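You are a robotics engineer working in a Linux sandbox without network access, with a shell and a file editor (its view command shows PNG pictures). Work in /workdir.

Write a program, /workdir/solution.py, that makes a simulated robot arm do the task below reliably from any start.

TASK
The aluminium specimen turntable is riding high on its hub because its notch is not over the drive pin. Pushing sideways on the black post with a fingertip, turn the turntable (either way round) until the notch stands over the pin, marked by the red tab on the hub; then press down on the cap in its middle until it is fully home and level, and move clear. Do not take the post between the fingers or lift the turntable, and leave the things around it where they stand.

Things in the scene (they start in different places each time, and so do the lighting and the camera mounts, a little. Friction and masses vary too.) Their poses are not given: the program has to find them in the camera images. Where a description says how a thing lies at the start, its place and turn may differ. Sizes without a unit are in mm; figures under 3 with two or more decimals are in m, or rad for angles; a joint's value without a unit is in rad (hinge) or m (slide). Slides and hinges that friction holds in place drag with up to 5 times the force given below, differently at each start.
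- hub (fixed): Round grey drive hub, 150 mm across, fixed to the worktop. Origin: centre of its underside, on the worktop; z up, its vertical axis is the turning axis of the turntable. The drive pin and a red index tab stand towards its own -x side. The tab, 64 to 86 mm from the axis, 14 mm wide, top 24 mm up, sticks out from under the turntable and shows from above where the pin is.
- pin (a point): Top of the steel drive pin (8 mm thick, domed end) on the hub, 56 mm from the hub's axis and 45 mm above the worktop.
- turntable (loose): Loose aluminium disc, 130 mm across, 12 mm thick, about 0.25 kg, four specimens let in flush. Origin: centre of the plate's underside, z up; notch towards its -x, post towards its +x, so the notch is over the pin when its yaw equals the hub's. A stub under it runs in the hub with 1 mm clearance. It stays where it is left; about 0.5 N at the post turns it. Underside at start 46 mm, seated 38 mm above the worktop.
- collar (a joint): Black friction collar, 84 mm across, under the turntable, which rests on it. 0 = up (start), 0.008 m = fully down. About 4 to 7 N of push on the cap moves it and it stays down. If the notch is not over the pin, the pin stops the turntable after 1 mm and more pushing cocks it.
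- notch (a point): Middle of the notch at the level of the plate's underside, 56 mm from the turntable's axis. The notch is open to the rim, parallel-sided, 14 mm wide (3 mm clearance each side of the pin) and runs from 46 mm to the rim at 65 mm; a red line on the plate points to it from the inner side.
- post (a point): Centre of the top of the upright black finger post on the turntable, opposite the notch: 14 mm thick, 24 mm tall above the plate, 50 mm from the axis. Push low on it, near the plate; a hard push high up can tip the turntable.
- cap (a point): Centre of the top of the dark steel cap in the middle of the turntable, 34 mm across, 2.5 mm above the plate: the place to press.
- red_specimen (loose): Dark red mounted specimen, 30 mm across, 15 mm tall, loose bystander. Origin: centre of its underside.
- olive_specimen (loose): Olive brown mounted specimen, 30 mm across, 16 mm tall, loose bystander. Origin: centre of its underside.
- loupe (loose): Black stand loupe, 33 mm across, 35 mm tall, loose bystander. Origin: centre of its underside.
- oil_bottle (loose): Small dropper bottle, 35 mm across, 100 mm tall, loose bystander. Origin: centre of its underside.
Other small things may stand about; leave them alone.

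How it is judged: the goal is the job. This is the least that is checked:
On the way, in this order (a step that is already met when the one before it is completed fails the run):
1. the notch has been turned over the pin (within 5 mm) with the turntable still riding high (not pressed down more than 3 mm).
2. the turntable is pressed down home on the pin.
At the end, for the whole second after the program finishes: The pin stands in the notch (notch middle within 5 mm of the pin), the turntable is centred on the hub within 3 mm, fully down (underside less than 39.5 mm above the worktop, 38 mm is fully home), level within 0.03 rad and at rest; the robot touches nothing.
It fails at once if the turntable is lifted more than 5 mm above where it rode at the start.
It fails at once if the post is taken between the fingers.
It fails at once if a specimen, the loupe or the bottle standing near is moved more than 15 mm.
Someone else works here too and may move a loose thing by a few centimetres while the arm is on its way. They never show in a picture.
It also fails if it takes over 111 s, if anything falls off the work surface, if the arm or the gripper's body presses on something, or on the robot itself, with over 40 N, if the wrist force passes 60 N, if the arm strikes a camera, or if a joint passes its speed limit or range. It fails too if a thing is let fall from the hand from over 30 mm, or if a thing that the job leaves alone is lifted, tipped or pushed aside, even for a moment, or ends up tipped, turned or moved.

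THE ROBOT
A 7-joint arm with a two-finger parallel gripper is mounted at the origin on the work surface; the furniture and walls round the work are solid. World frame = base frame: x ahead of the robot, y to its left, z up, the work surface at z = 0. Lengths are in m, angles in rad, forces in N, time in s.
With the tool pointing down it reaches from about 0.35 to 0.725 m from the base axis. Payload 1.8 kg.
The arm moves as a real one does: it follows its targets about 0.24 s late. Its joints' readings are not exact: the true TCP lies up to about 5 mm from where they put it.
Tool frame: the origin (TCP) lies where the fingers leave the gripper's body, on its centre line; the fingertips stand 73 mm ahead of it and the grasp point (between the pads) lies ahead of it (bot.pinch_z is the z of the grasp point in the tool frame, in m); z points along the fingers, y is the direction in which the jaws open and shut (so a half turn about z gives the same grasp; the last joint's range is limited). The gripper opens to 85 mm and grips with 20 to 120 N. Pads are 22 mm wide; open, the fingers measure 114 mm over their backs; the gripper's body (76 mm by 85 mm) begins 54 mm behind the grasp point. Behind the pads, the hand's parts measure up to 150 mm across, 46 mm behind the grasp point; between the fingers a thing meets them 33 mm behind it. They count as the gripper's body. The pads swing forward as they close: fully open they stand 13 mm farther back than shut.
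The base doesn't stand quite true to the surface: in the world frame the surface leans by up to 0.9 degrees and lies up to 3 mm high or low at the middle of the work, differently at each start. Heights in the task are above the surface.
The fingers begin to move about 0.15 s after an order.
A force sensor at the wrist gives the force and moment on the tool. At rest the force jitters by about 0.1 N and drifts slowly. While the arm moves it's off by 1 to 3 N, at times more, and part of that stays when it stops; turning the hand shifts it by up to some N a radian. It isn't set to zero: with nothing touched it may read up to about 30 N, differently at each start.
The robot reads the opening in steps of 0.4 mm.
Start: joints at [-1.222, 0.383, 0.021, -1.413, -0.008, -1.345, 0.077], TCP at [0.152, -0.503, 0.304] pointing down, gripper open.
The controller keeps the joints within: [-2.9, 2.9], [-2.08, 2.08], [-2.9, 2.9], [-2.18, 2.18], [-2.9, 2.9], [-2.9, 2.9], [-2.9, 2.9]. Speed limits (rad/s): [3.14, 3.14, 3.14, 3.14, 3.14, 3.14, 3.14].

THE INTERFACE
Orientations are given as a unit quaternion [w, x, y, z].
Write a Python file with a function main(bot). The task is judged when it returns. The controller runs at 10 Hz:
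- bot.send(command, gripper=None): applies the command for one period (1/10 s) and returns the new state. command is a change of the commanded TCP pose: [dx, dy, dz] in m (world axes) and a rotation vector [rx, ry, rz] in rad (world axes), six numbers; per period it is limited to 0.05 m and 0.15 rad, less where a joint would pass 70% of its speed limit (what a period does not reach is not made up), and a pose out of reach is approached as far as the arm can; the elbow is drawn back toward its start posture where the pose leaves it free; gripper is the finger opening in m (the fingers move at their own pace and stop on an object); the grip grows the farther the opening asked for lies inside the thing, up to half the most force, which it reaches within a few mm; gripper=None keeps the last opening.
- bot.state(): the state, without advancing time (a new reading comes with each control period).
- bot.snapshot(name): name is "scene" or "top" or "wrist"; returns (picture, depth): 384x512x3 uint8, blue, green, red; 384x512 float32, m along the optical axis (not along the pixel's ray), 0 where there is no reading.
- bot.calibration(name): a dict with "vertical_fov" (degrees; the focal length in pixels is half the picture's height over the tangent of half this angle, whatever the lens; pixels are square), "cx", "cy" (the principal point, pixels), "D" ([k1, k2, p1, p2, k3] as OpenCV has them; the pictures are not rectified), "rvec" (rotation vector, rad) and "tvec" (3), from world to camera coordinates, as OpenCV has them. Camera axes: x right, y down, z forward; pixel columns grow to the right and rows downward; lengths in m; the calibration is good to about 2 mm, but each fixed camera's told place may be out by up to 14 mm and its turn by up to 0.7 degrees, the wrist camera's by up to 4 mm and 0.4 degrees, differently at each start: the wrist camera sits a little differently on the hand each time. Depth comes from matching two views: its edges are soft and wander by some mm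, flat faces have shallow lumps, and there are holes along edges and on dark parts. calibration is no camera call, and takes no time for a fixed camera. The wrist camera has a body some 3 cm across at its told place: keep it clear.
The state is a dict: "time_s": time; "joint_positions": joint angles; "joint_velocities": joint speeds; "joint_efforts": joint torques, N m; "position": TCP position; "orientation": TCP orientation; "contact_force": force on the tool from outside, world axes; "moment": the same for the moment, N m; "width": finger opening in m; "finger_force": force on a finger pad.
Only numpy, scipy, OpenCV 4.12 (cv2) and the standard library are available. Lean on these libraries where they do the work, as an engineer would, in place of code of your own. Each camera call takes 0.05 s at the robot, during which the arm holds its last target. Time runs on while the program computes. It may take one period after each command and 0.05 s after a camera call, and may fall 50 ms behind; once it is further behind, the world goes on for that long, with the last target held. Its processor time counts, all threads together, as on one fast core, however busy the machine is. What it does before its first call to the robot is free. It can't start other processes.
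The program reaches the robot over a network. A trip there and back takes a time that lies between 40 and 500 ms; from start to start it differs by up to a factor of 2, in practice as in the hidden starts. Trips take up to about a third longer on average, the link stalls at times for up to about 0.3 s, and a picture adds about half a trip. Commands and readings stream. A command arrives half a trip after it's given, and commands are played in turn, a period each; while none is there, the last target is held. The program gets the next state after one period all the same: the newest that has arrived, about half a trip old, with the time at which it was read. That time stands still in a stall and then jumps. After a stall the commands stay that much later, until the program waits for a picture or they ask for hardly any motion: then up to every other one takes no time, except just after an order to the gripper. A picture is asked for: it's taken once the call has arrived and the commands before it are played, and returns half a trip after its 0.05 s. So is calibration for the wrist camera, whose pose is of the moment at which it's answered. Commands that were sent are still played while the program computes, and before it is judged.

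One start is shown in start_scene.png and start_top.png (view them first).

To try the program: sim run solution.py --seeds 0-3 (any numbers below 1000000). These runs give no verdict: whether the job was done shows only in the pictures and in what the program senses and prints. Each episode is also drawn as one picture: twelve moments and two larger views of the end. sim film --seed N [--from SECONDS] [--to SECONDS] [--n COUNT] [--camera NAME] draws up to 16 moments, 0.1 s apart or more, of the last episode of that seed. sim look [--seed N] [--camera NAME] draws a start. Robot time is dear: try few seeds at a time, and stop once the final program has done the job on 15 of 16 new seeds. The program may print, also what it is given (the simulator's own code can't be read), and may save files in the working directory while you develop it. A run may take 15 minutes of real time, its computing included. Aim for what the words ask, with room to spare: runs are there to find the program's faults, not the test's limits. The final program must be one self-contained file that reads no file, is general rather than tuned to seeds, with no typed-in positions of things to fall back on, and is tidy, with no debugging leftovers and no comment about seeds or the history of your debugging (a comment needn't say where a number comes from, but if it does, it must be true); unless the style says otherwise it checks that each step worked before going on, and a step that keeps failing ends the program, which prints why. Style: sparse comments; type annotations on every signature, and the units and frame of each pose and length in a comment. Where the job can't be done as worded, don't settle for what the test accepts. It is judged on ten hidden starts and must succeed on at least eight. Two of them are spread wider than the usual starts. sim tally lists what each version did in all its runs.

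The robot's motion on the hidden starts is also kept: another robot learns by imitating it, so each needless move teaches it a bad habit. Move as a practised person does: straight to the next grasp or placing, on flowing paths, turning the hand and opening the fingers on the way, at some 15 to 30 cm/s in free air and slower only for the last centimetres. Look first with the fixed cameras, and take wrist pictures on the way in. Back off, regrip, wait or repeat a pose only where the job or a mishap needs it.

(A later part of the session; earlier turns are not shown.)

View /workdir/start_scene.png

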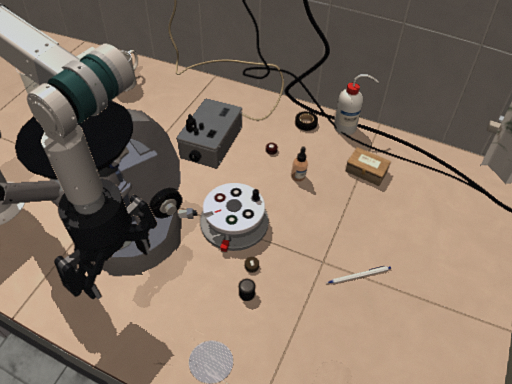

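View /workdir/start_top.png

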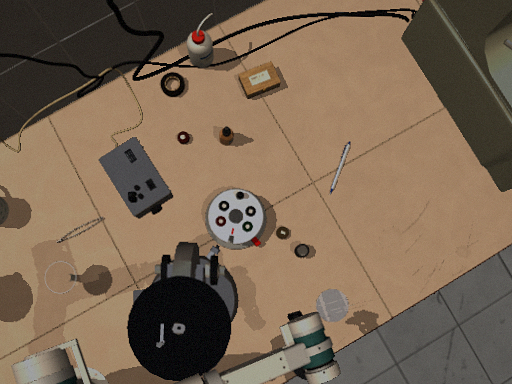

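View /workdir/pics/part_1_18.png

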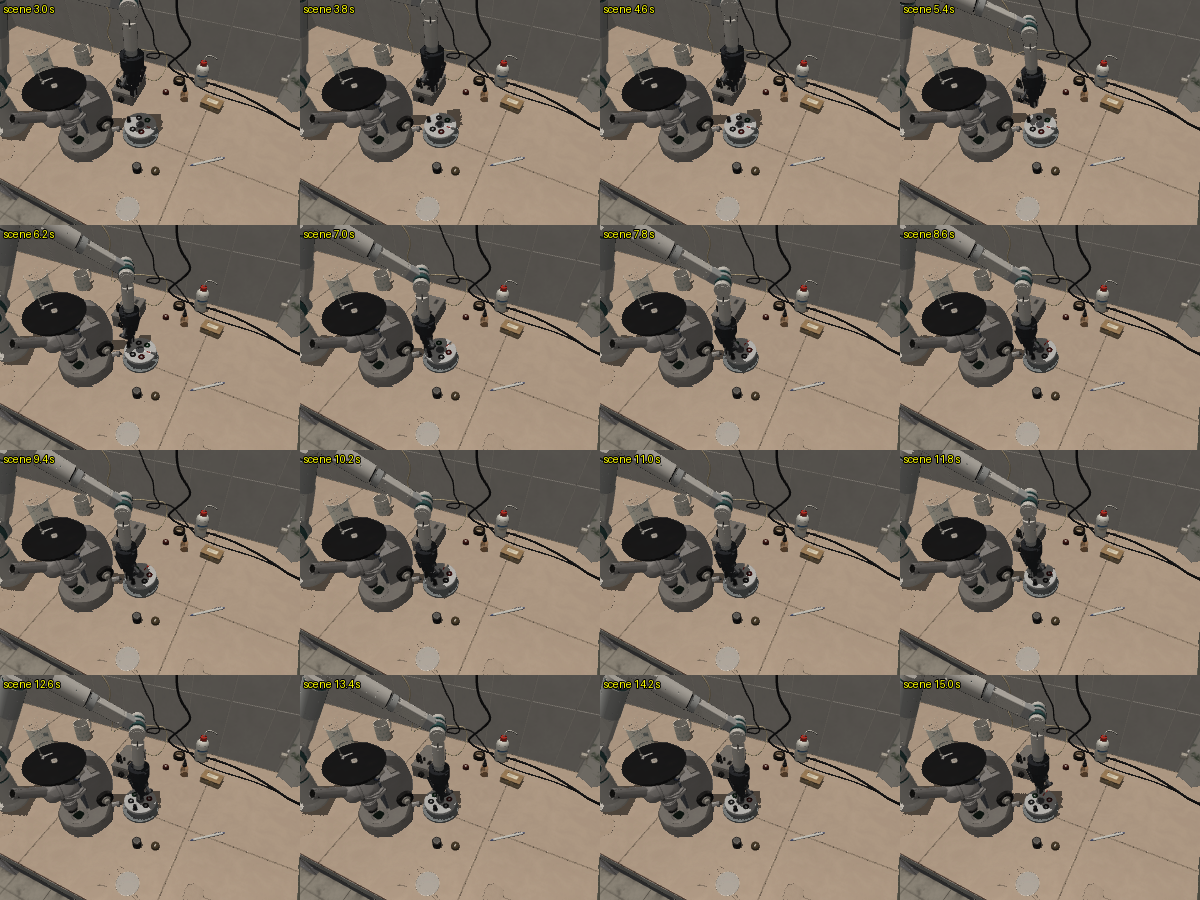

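```bash
cd /workdir; sim run solution.py --seeds 1000-1007 | grep -v drawn
```

```text
seed 1000: ran (17.52 s, 0.94 s of it while the program computed)
  peaks (forces smoothed over 0.04 s; joint_speed as a share of its limit): {'wrist_N': 19.93, 'joint_speed': 0.37}
  printed:
    Seated, with the notch 0.6 degrees off the pin.
seed 1001: ran (18.38 s, 0.95 s of it while the program computed)
  peaks (forces smoothed over 0.04 s; joint_speed as a share of its limit): {'wrist_N': 18.39, 'joint_speed': 0.32}
  printed:
    Seated, with the notch 0.2 degrees off the pin.
seed 1002: ran (19.67 s, 0.97 s of it while the program computed)
  peaks (forces smoothed over 0.04 s; joint_speed as a share of its limit): {'wrist_N': 17.9, 'joint_speed': 0.36}
  printed:
    Seated, with the notch 1.1 degrees off the pin.
seed 1003: ran (20.57 s, 1.02 s of it while the program computed)
  peaks (forces smoothed over 0.04 s; joint_speed as a share of its limit): {'wrist_N': 19.13, 'joint_speed': 0.36}
  printed:
    Seated, with the notch 0.9 degrees off the pin.
seed 1004: ran (20.82 s, 1.04 s of it while the program computed)
  peaks (forces smoothed over 0.04 s; joint_speed as a share of its limit): {'wrist_N': 16.71, 'joint_speed': 0.36}
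  printed:
    Seated, with the notch 2.2 degrees off the pin.
seed 1005: ran (19.67 s, 1.07 s of it while the program computed)
  peaks (forces smoothed over 0.04 s; joint_speed as a share of its limit): {'wrist_N': 15.52, 'joint_speed': 0.36}
  printed:
    Seated, with the notch 1.2 degrees off the pin.
seed 1006: ran (19.38 s, 0.87 s of it while the program computed)
  peaks (forces smoothed over 0.04 s; joint_speed as a share of its limit): {'wrist_N': 21.66, 'joint_speed': 0.38}
  printed:
    Seated, with the notch 0.0 degrees off the pin.
seed 1007: ran (18.71 s, 0.96 s of it while the program computed)
  peaks (forces smoothed over 0.04 s; joint_speed as a share of its limit): {'wrist_N': 16.59, 'joint_speed': 0.38}
  printed:
    Seated, with the notch 1.2 degrees off the pin.
8 run
```

```bash
cd /workdir; sim run solution.py --seeds 1008-1015 | grep -v drawn; python3 -c "
import cv2,glob,numpy as np
ims=[]
for s in range(1000,1016):
    im=cv2.imread(glob.glob(f'pics/film_*_{s}.png')[0]); ims.append(cv2.putText(cv2.resize(im[675:,:600][:330,60:500],None,fx=1,fy=1),str(s),(5,25),0,.8,(0,255,255),2))
cv2.imwrite('m.png',np.vstack([np.hstack(ims[i:i+4]) for i in range(0,16,4)]))
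ims=[]
for s in range(1000,1016):
    im=cv2.imread(glob.glob(f'pics/film_*_{s}.png')[0]); a=im[:225,:300].astype(int); b=im[450:675,900:1200].astype(int)
    ims.append(cv2.resize(np.clip(abs(a-b)*3,0,255).astype('u1')[30:200,60:280],None,fx=2,fy=2))
cv2.imwrite('n.png',np.vstack([np.hstack(ims[i:i+4]) for i in range(0,16,4)]))
"; sim tally | tail -12
```

View /workdir/m.png

View /workdir/n.png

```text
seed 1008: ran (19.13 s, 0.94 s of it while the program computed)
  peaks (forces smoothed over 0.04 s; joint_speed as a share of its limit): {'wrist_N': 18.55, 'joint_speed': 0.31}
  printed:
    Seated, with the notch 1.8 degrees off the pin.
seed 1009: ran (18.12 s, 0.95 s of it while the program computed)
  peaks (forces smoothed over 0.04 s; joint_speed as a share of its limit): {'wrist_N': 20.09, 'joint_speed': 0.41}
  printed:
    Seated, with the notch 0.7 degrees off the pin.
seed 1010: ran (17.04 s, 0.95 s of it while the program computed)
  peaks (forces smoothed over 0.04 s; joint_speed as a share of its limit): {'wrist_N': 17.84, 'joint_speed': 0.28}
  printed:
    Seated, with the notch 1.4 degrees off the pin.
seed 1011: ran (16.88 s, 0.94 s of it while the program computed)
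  peaks (forces smoothed over 0.04 s; joint_speed as a share of its limit): {'wrist_N': 17.01, 'joint_speed': 0.24}
  printed:
    Seated, with the notch 0.1 degrees off the pin.
seed 1012: ran (19.69 s, 0.92 s of it while the program computed)
  peaks (forces smoothed over 0.04 s; joint_speed as a share of its limit): {'wrist_N': 21.1, 'joint_speed': 0.32}
  printed:
    Seated, with the notch 0.8 degrees off the pin.
seed 1013: ran (28.47 s, 1.58 s of it while the program computed)
  peaks (forces smoothed over 0.04 s; joint_speed as a share of its limit): {'wrist_N': 15.85, 'joint_speed': 0.35}
  printed:
    Seated, with the notch 2.5 degrees off the pin.
seed 1014: ran (17.31 s, 0.91 s of it while the program computed)
  peaks (forces smoothed over 0.04 s; joint_speed as a share of its limit): {'wrist_N': 18.09, 'joint_speed': 0.21}
  printed:
    Seated, with the notch 1.3 degrees off the pin.
seed 1015: ran (15.73 s, 0.92 s of it while the program computed)
  peaks (forces smoothed over 0.04 s; joint_speed as a share of its limit): {'wrist_N': 17.58, 'joint_speed': 0.38}
  printed:
    Seated, with the notch 0.0 degrees off the pin.
8 run
version 1, cap.py: 1 runs, on seeds 0; peak wrist force 1 N, highest fall 0 mm, largest shift of a thing to be left alone 0 mm
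version 2, cap.py: 2 runs, on seeds 0-1; peak wrist force 1 N, highest fall 0 mm, largest shift of a thing to be left alone 0 mm
version 3, dev.py: 2 runs, on seeds 0-1; peak wrist force 2 N, highest fall 0 mm, largest shift of a thing to be left alone 0 mm
version 4, dev.py: 2 runs, on seeds 1-2; peak wrist force 30 N, highest fall 0 mm, largest shift of a thing to be left alone 0 mm
version 5, dev.py: 3 runs, on seeds 3-5; peak wrist force 20 N, highest fall 0 mm, largest shift of a thing to be left alone 0 mm
version 6, dev.py: 4 runs, on seeds 8,18,20,35; peak wrist force 20 N, highest fall 0 mm, largest shift of a thing to be left alone 0 mm
version 7, dev.py: 3 runs, on seeds 8,20,35; peak wrist force 16 N, highest fall 0 mm, largest shift of a thing to be left alone 0 mm
version 8, dev.py: 4 runs, on seeds 6,8,20,35; peak wrist force 22 N, highest fall 0 mm, largest shift of a thing to be left alone 0 mm
version 9, dev.py: 4 runs, on seeds 2,20,23,29; peak wrist force 20 N, highest fall 0 mm, largest shift of a thing to be left alone 0 mm
version 10, dev.py: 4 runs, on seeds 17,23,26,30; peak wrist force 21 N, highest fall 0 mm, largest shift of a thing to be left alone 0 mm
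version 11, dev.py: 3 runs, on seeds 18,22,38; peak wrist force 19 N, highest fall 0 mm, largest shift of a thing to be left alone 0 mm
version 12, solution.py as it stands: 16 runs, on seeds 1000-1015; peak wrist force 22 N, highest fall 0 mm, largest shift of a thing to be left alone 0 mm
```

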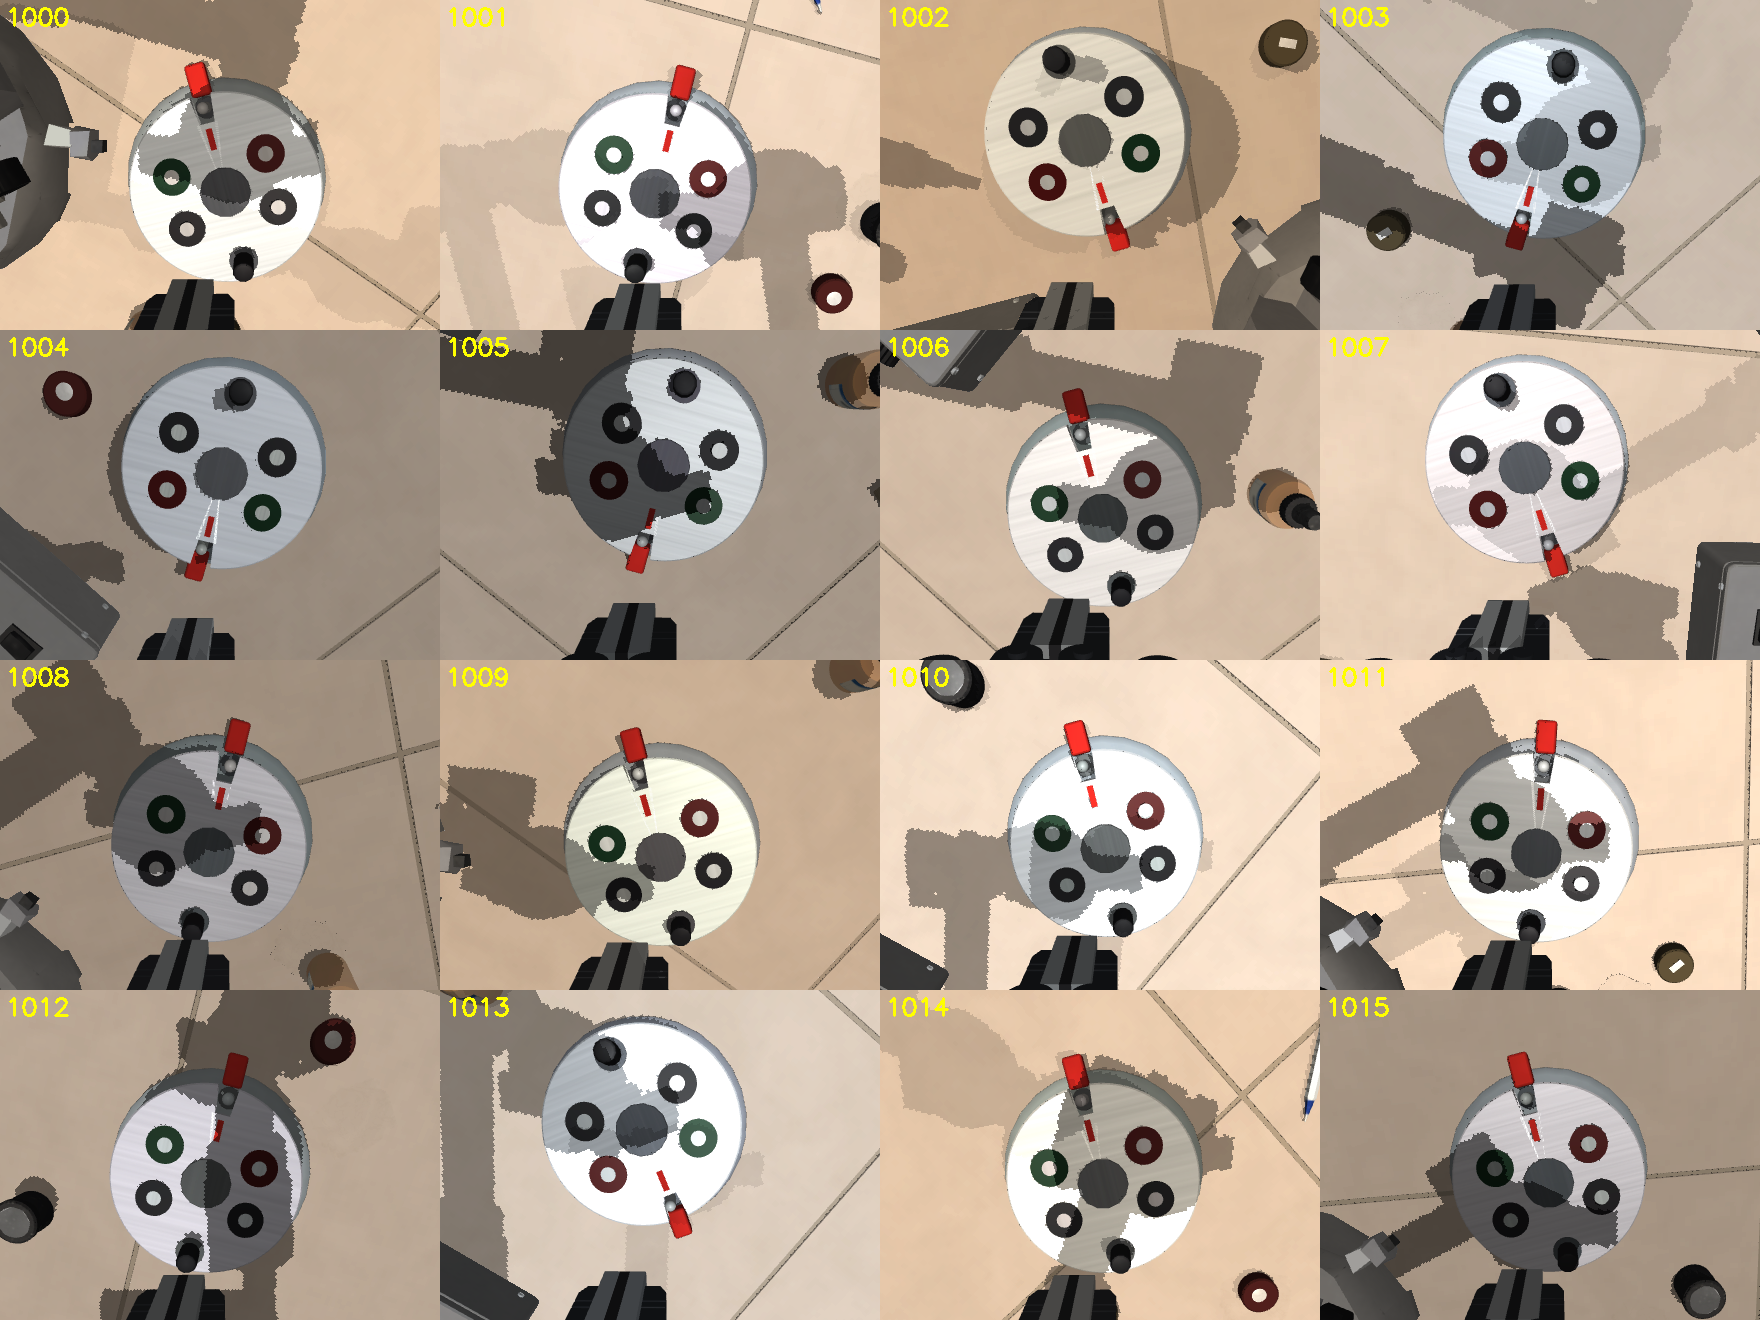

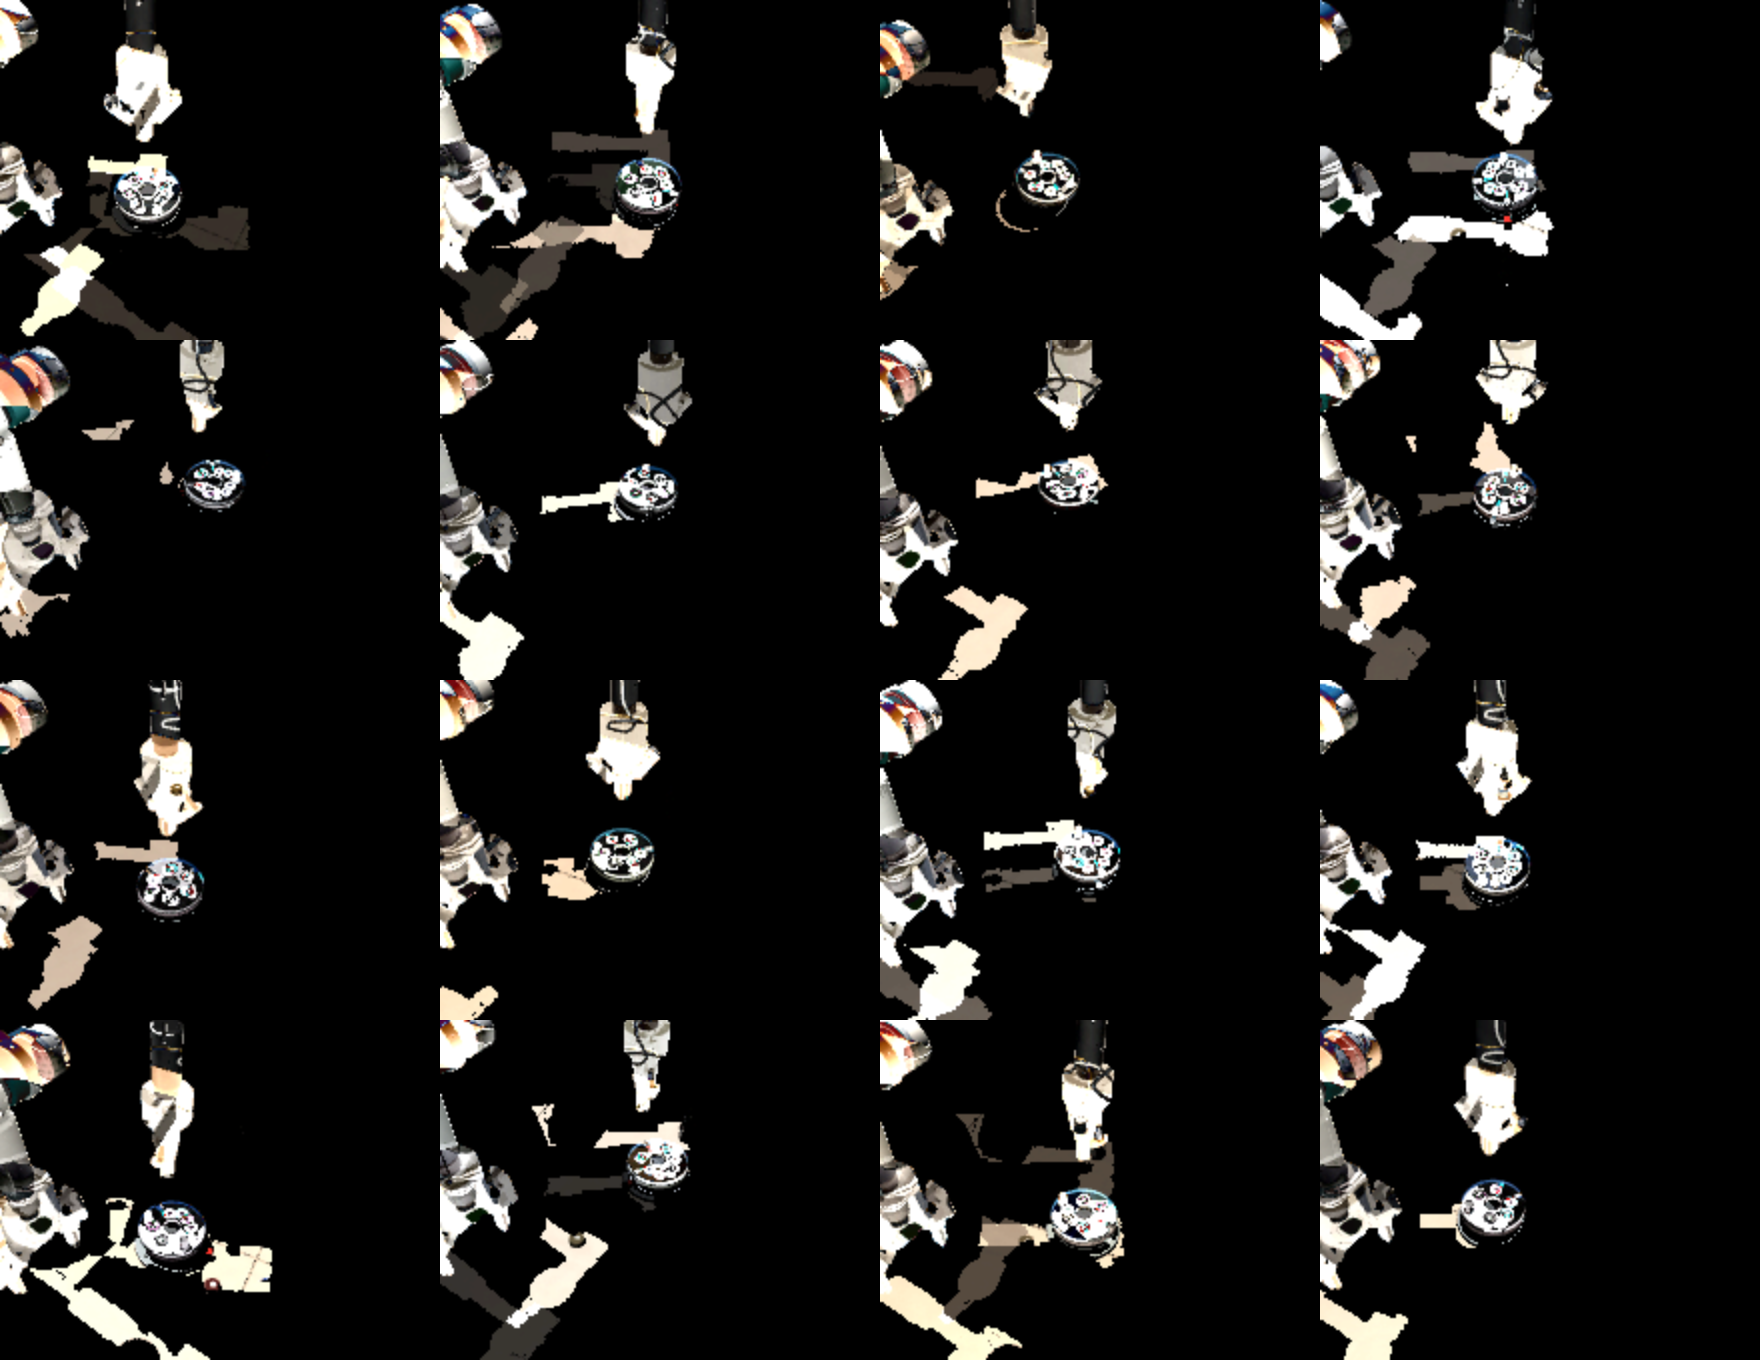

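```bash
cd /workdir; sim film --seed 1013 --from 7 --to 23 --n 16 --camera wrist; mkdir -p dev; mv cap.py dev.py tail.py v0.py v1.py off*.py u.py pl.py tm.py sh.py nd.py arc.py err.py cz.py reg.py obs.py pr.py feas.py *.pkl l.txt logs m.png n.png dev/; rm -rf __pycache__; ls; sed -n 1,66p solution.py
```

View /workdir/pics/part_2_1013.png

```text
picture: /workdir/pics/part_2_1013.png
dev
pics
solution.py
start_scene.png
start_top.png
"""Turn the specimen turntable until its notch is over the drive pin, then press it home.

The arm pushes the post most of the way with the back of one finger. Its joints stick too much
for the last few degrees, so these are made by spreading the fingers with the arm at rest.

Lengths are in m, angles in rad, forces in N, and poses in the world frame unless noted.
A hand pose is [x, y, z, yaw]: the point between the fingertips and the heading of the tool's
x axis (the camera's side), with the fingers pointing down.
"""
from collections import deque
from dataclasses import dataclass, replace
from typing import Any

import cv2
import numpy as np
from scipy.ndimage import convolve1d, gaussian_filter1d
from scipy.optimize import least_squares
from scipy.spatial import cKDTree
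from scipy.spatial.transform import Rotation

Array = np.ndarray

# Turntable frame (m): origin in the middle of the plate's top face, x towards the post, z up.
CAP_RADIUS, CAP_HEIGHT = 0.017, 0.0025
POST_RADIUS, POST_HEIGHT = 0.050, 0.024  # from the axis; above the plate
FOOT_RADIUS = 0.010  # of the washer under the post
RING_OUTER, RING_INNER = 0.0125, 0.005  # radii of the inlaid specimens
RINGS = [0.037 * np.array([np.cos(a), np.sin(a)]) for a in np.radians([60, 120, -120, -60])]
RED_RING, GREEN_RING = RINGS[1], RINGS[2]
RIM_RADIUS = 0.064  # of the top face

PLATE_HIGH, TRAVEL = 0.058, 0.008  # m, top face above the worktop at the start; way down to the seat
TAB_HEIGHT, TAB_WIDTH = 0.024, 0.013  # m, top above the worktop; width inside its rounded edges

# Tool frame (m).
TIP = 0.073  # fingertips ahead of the TCP
PAD_SIDE, PAD_MIDDLE, KNUCKLE = 0.0115, 0.0008, 0.0167  # nominal x, y and z of these in the wrist depth
HAND_OUTLINE = [  # (height over the plate above which things can meet it, circles as (x, y, radius))
    (0.000, [(0.0, -0.006, 0.014), (0.0, 0.006, 0.014)]),
    (0.048, [(0.0, -0.055, 0.020), (0.0, 0.055, 0.020), (0.0, 0.0, 0.046)]),
    (0.105, [(0.069, 0.016, 0.028), (0.0, 0.0, 0.050)]),
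]

# Places of the fingertips in the turntable frame (m; rad about its axis).
VIEW_HEIGHT, HOP_HEIGHT, PUSH_HEIGHT = 0.150, 0.012, 0.007
TOUCH_DISTANCE = 0.024  # from the post's axis when a finger touches it
ROLL = 0.7  # share of the hand's skew by which it goes round the post, so as to roll on it without slip
LANDING_GAP = np.radians(14.0)
STOP_SHORT = np.radians(9.0)  # left for the fingers to push
STUB_PLAY = np.radians(0.5)  # the notch trails by this, as the push shifts the plate in its hub
AIM, ALIGNED = np.radians(1.3), np.radians(2.2)  # the notch clears the pin within 3 degrees
PUSH_OPENING, MAX_OPENING = 0.006, 0.044  # m, of the gripper

PERIOD = 0.1  # s
FAST, PUSH, SLOW, PRESS = 0.28, 0.08, 0.04, 0.012  # m/s
TURN_RATE = 1.2  # rad/s
EASY_TWIST, MAX_TWIST = np.radians([138.0, 156.0])  # hand yaw from the direction away from the base
START_TCP = np.array([0.152, -0.503, 0.304])  # m, the robot's first target, with the camera facing outward
STIFFNESS = 3700.0  # N/m, of the arm pressing down
MAX_PRESS, MAX_LEAD = 46.0, 0.014  # N; m by which the target may lie below the measured hand
ATTEMPTS, NUDGES = 4, 5
DEADLINE = 75.0  # s, no attempt begins later
UP = np.array([0.0, 0.0, 1.0])


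class Failure(Exception):
```

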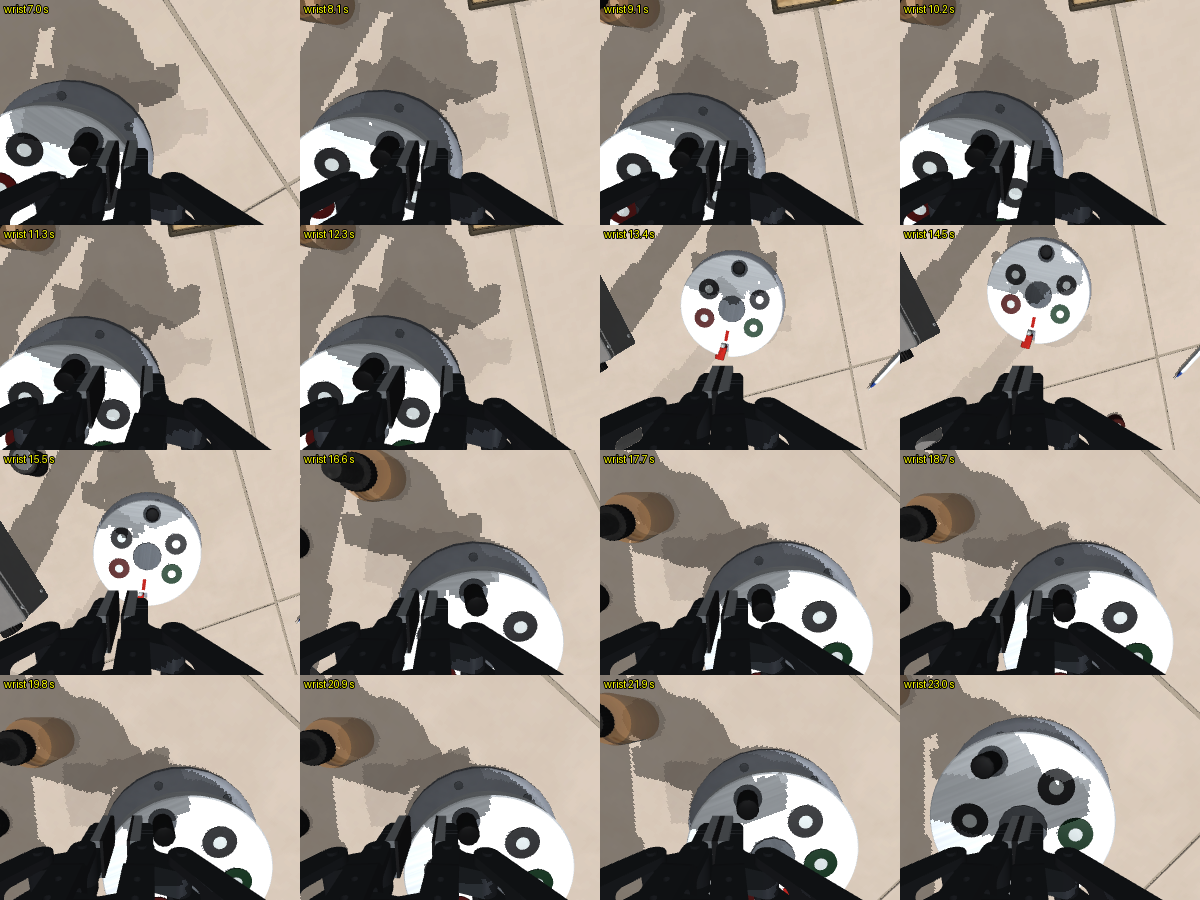

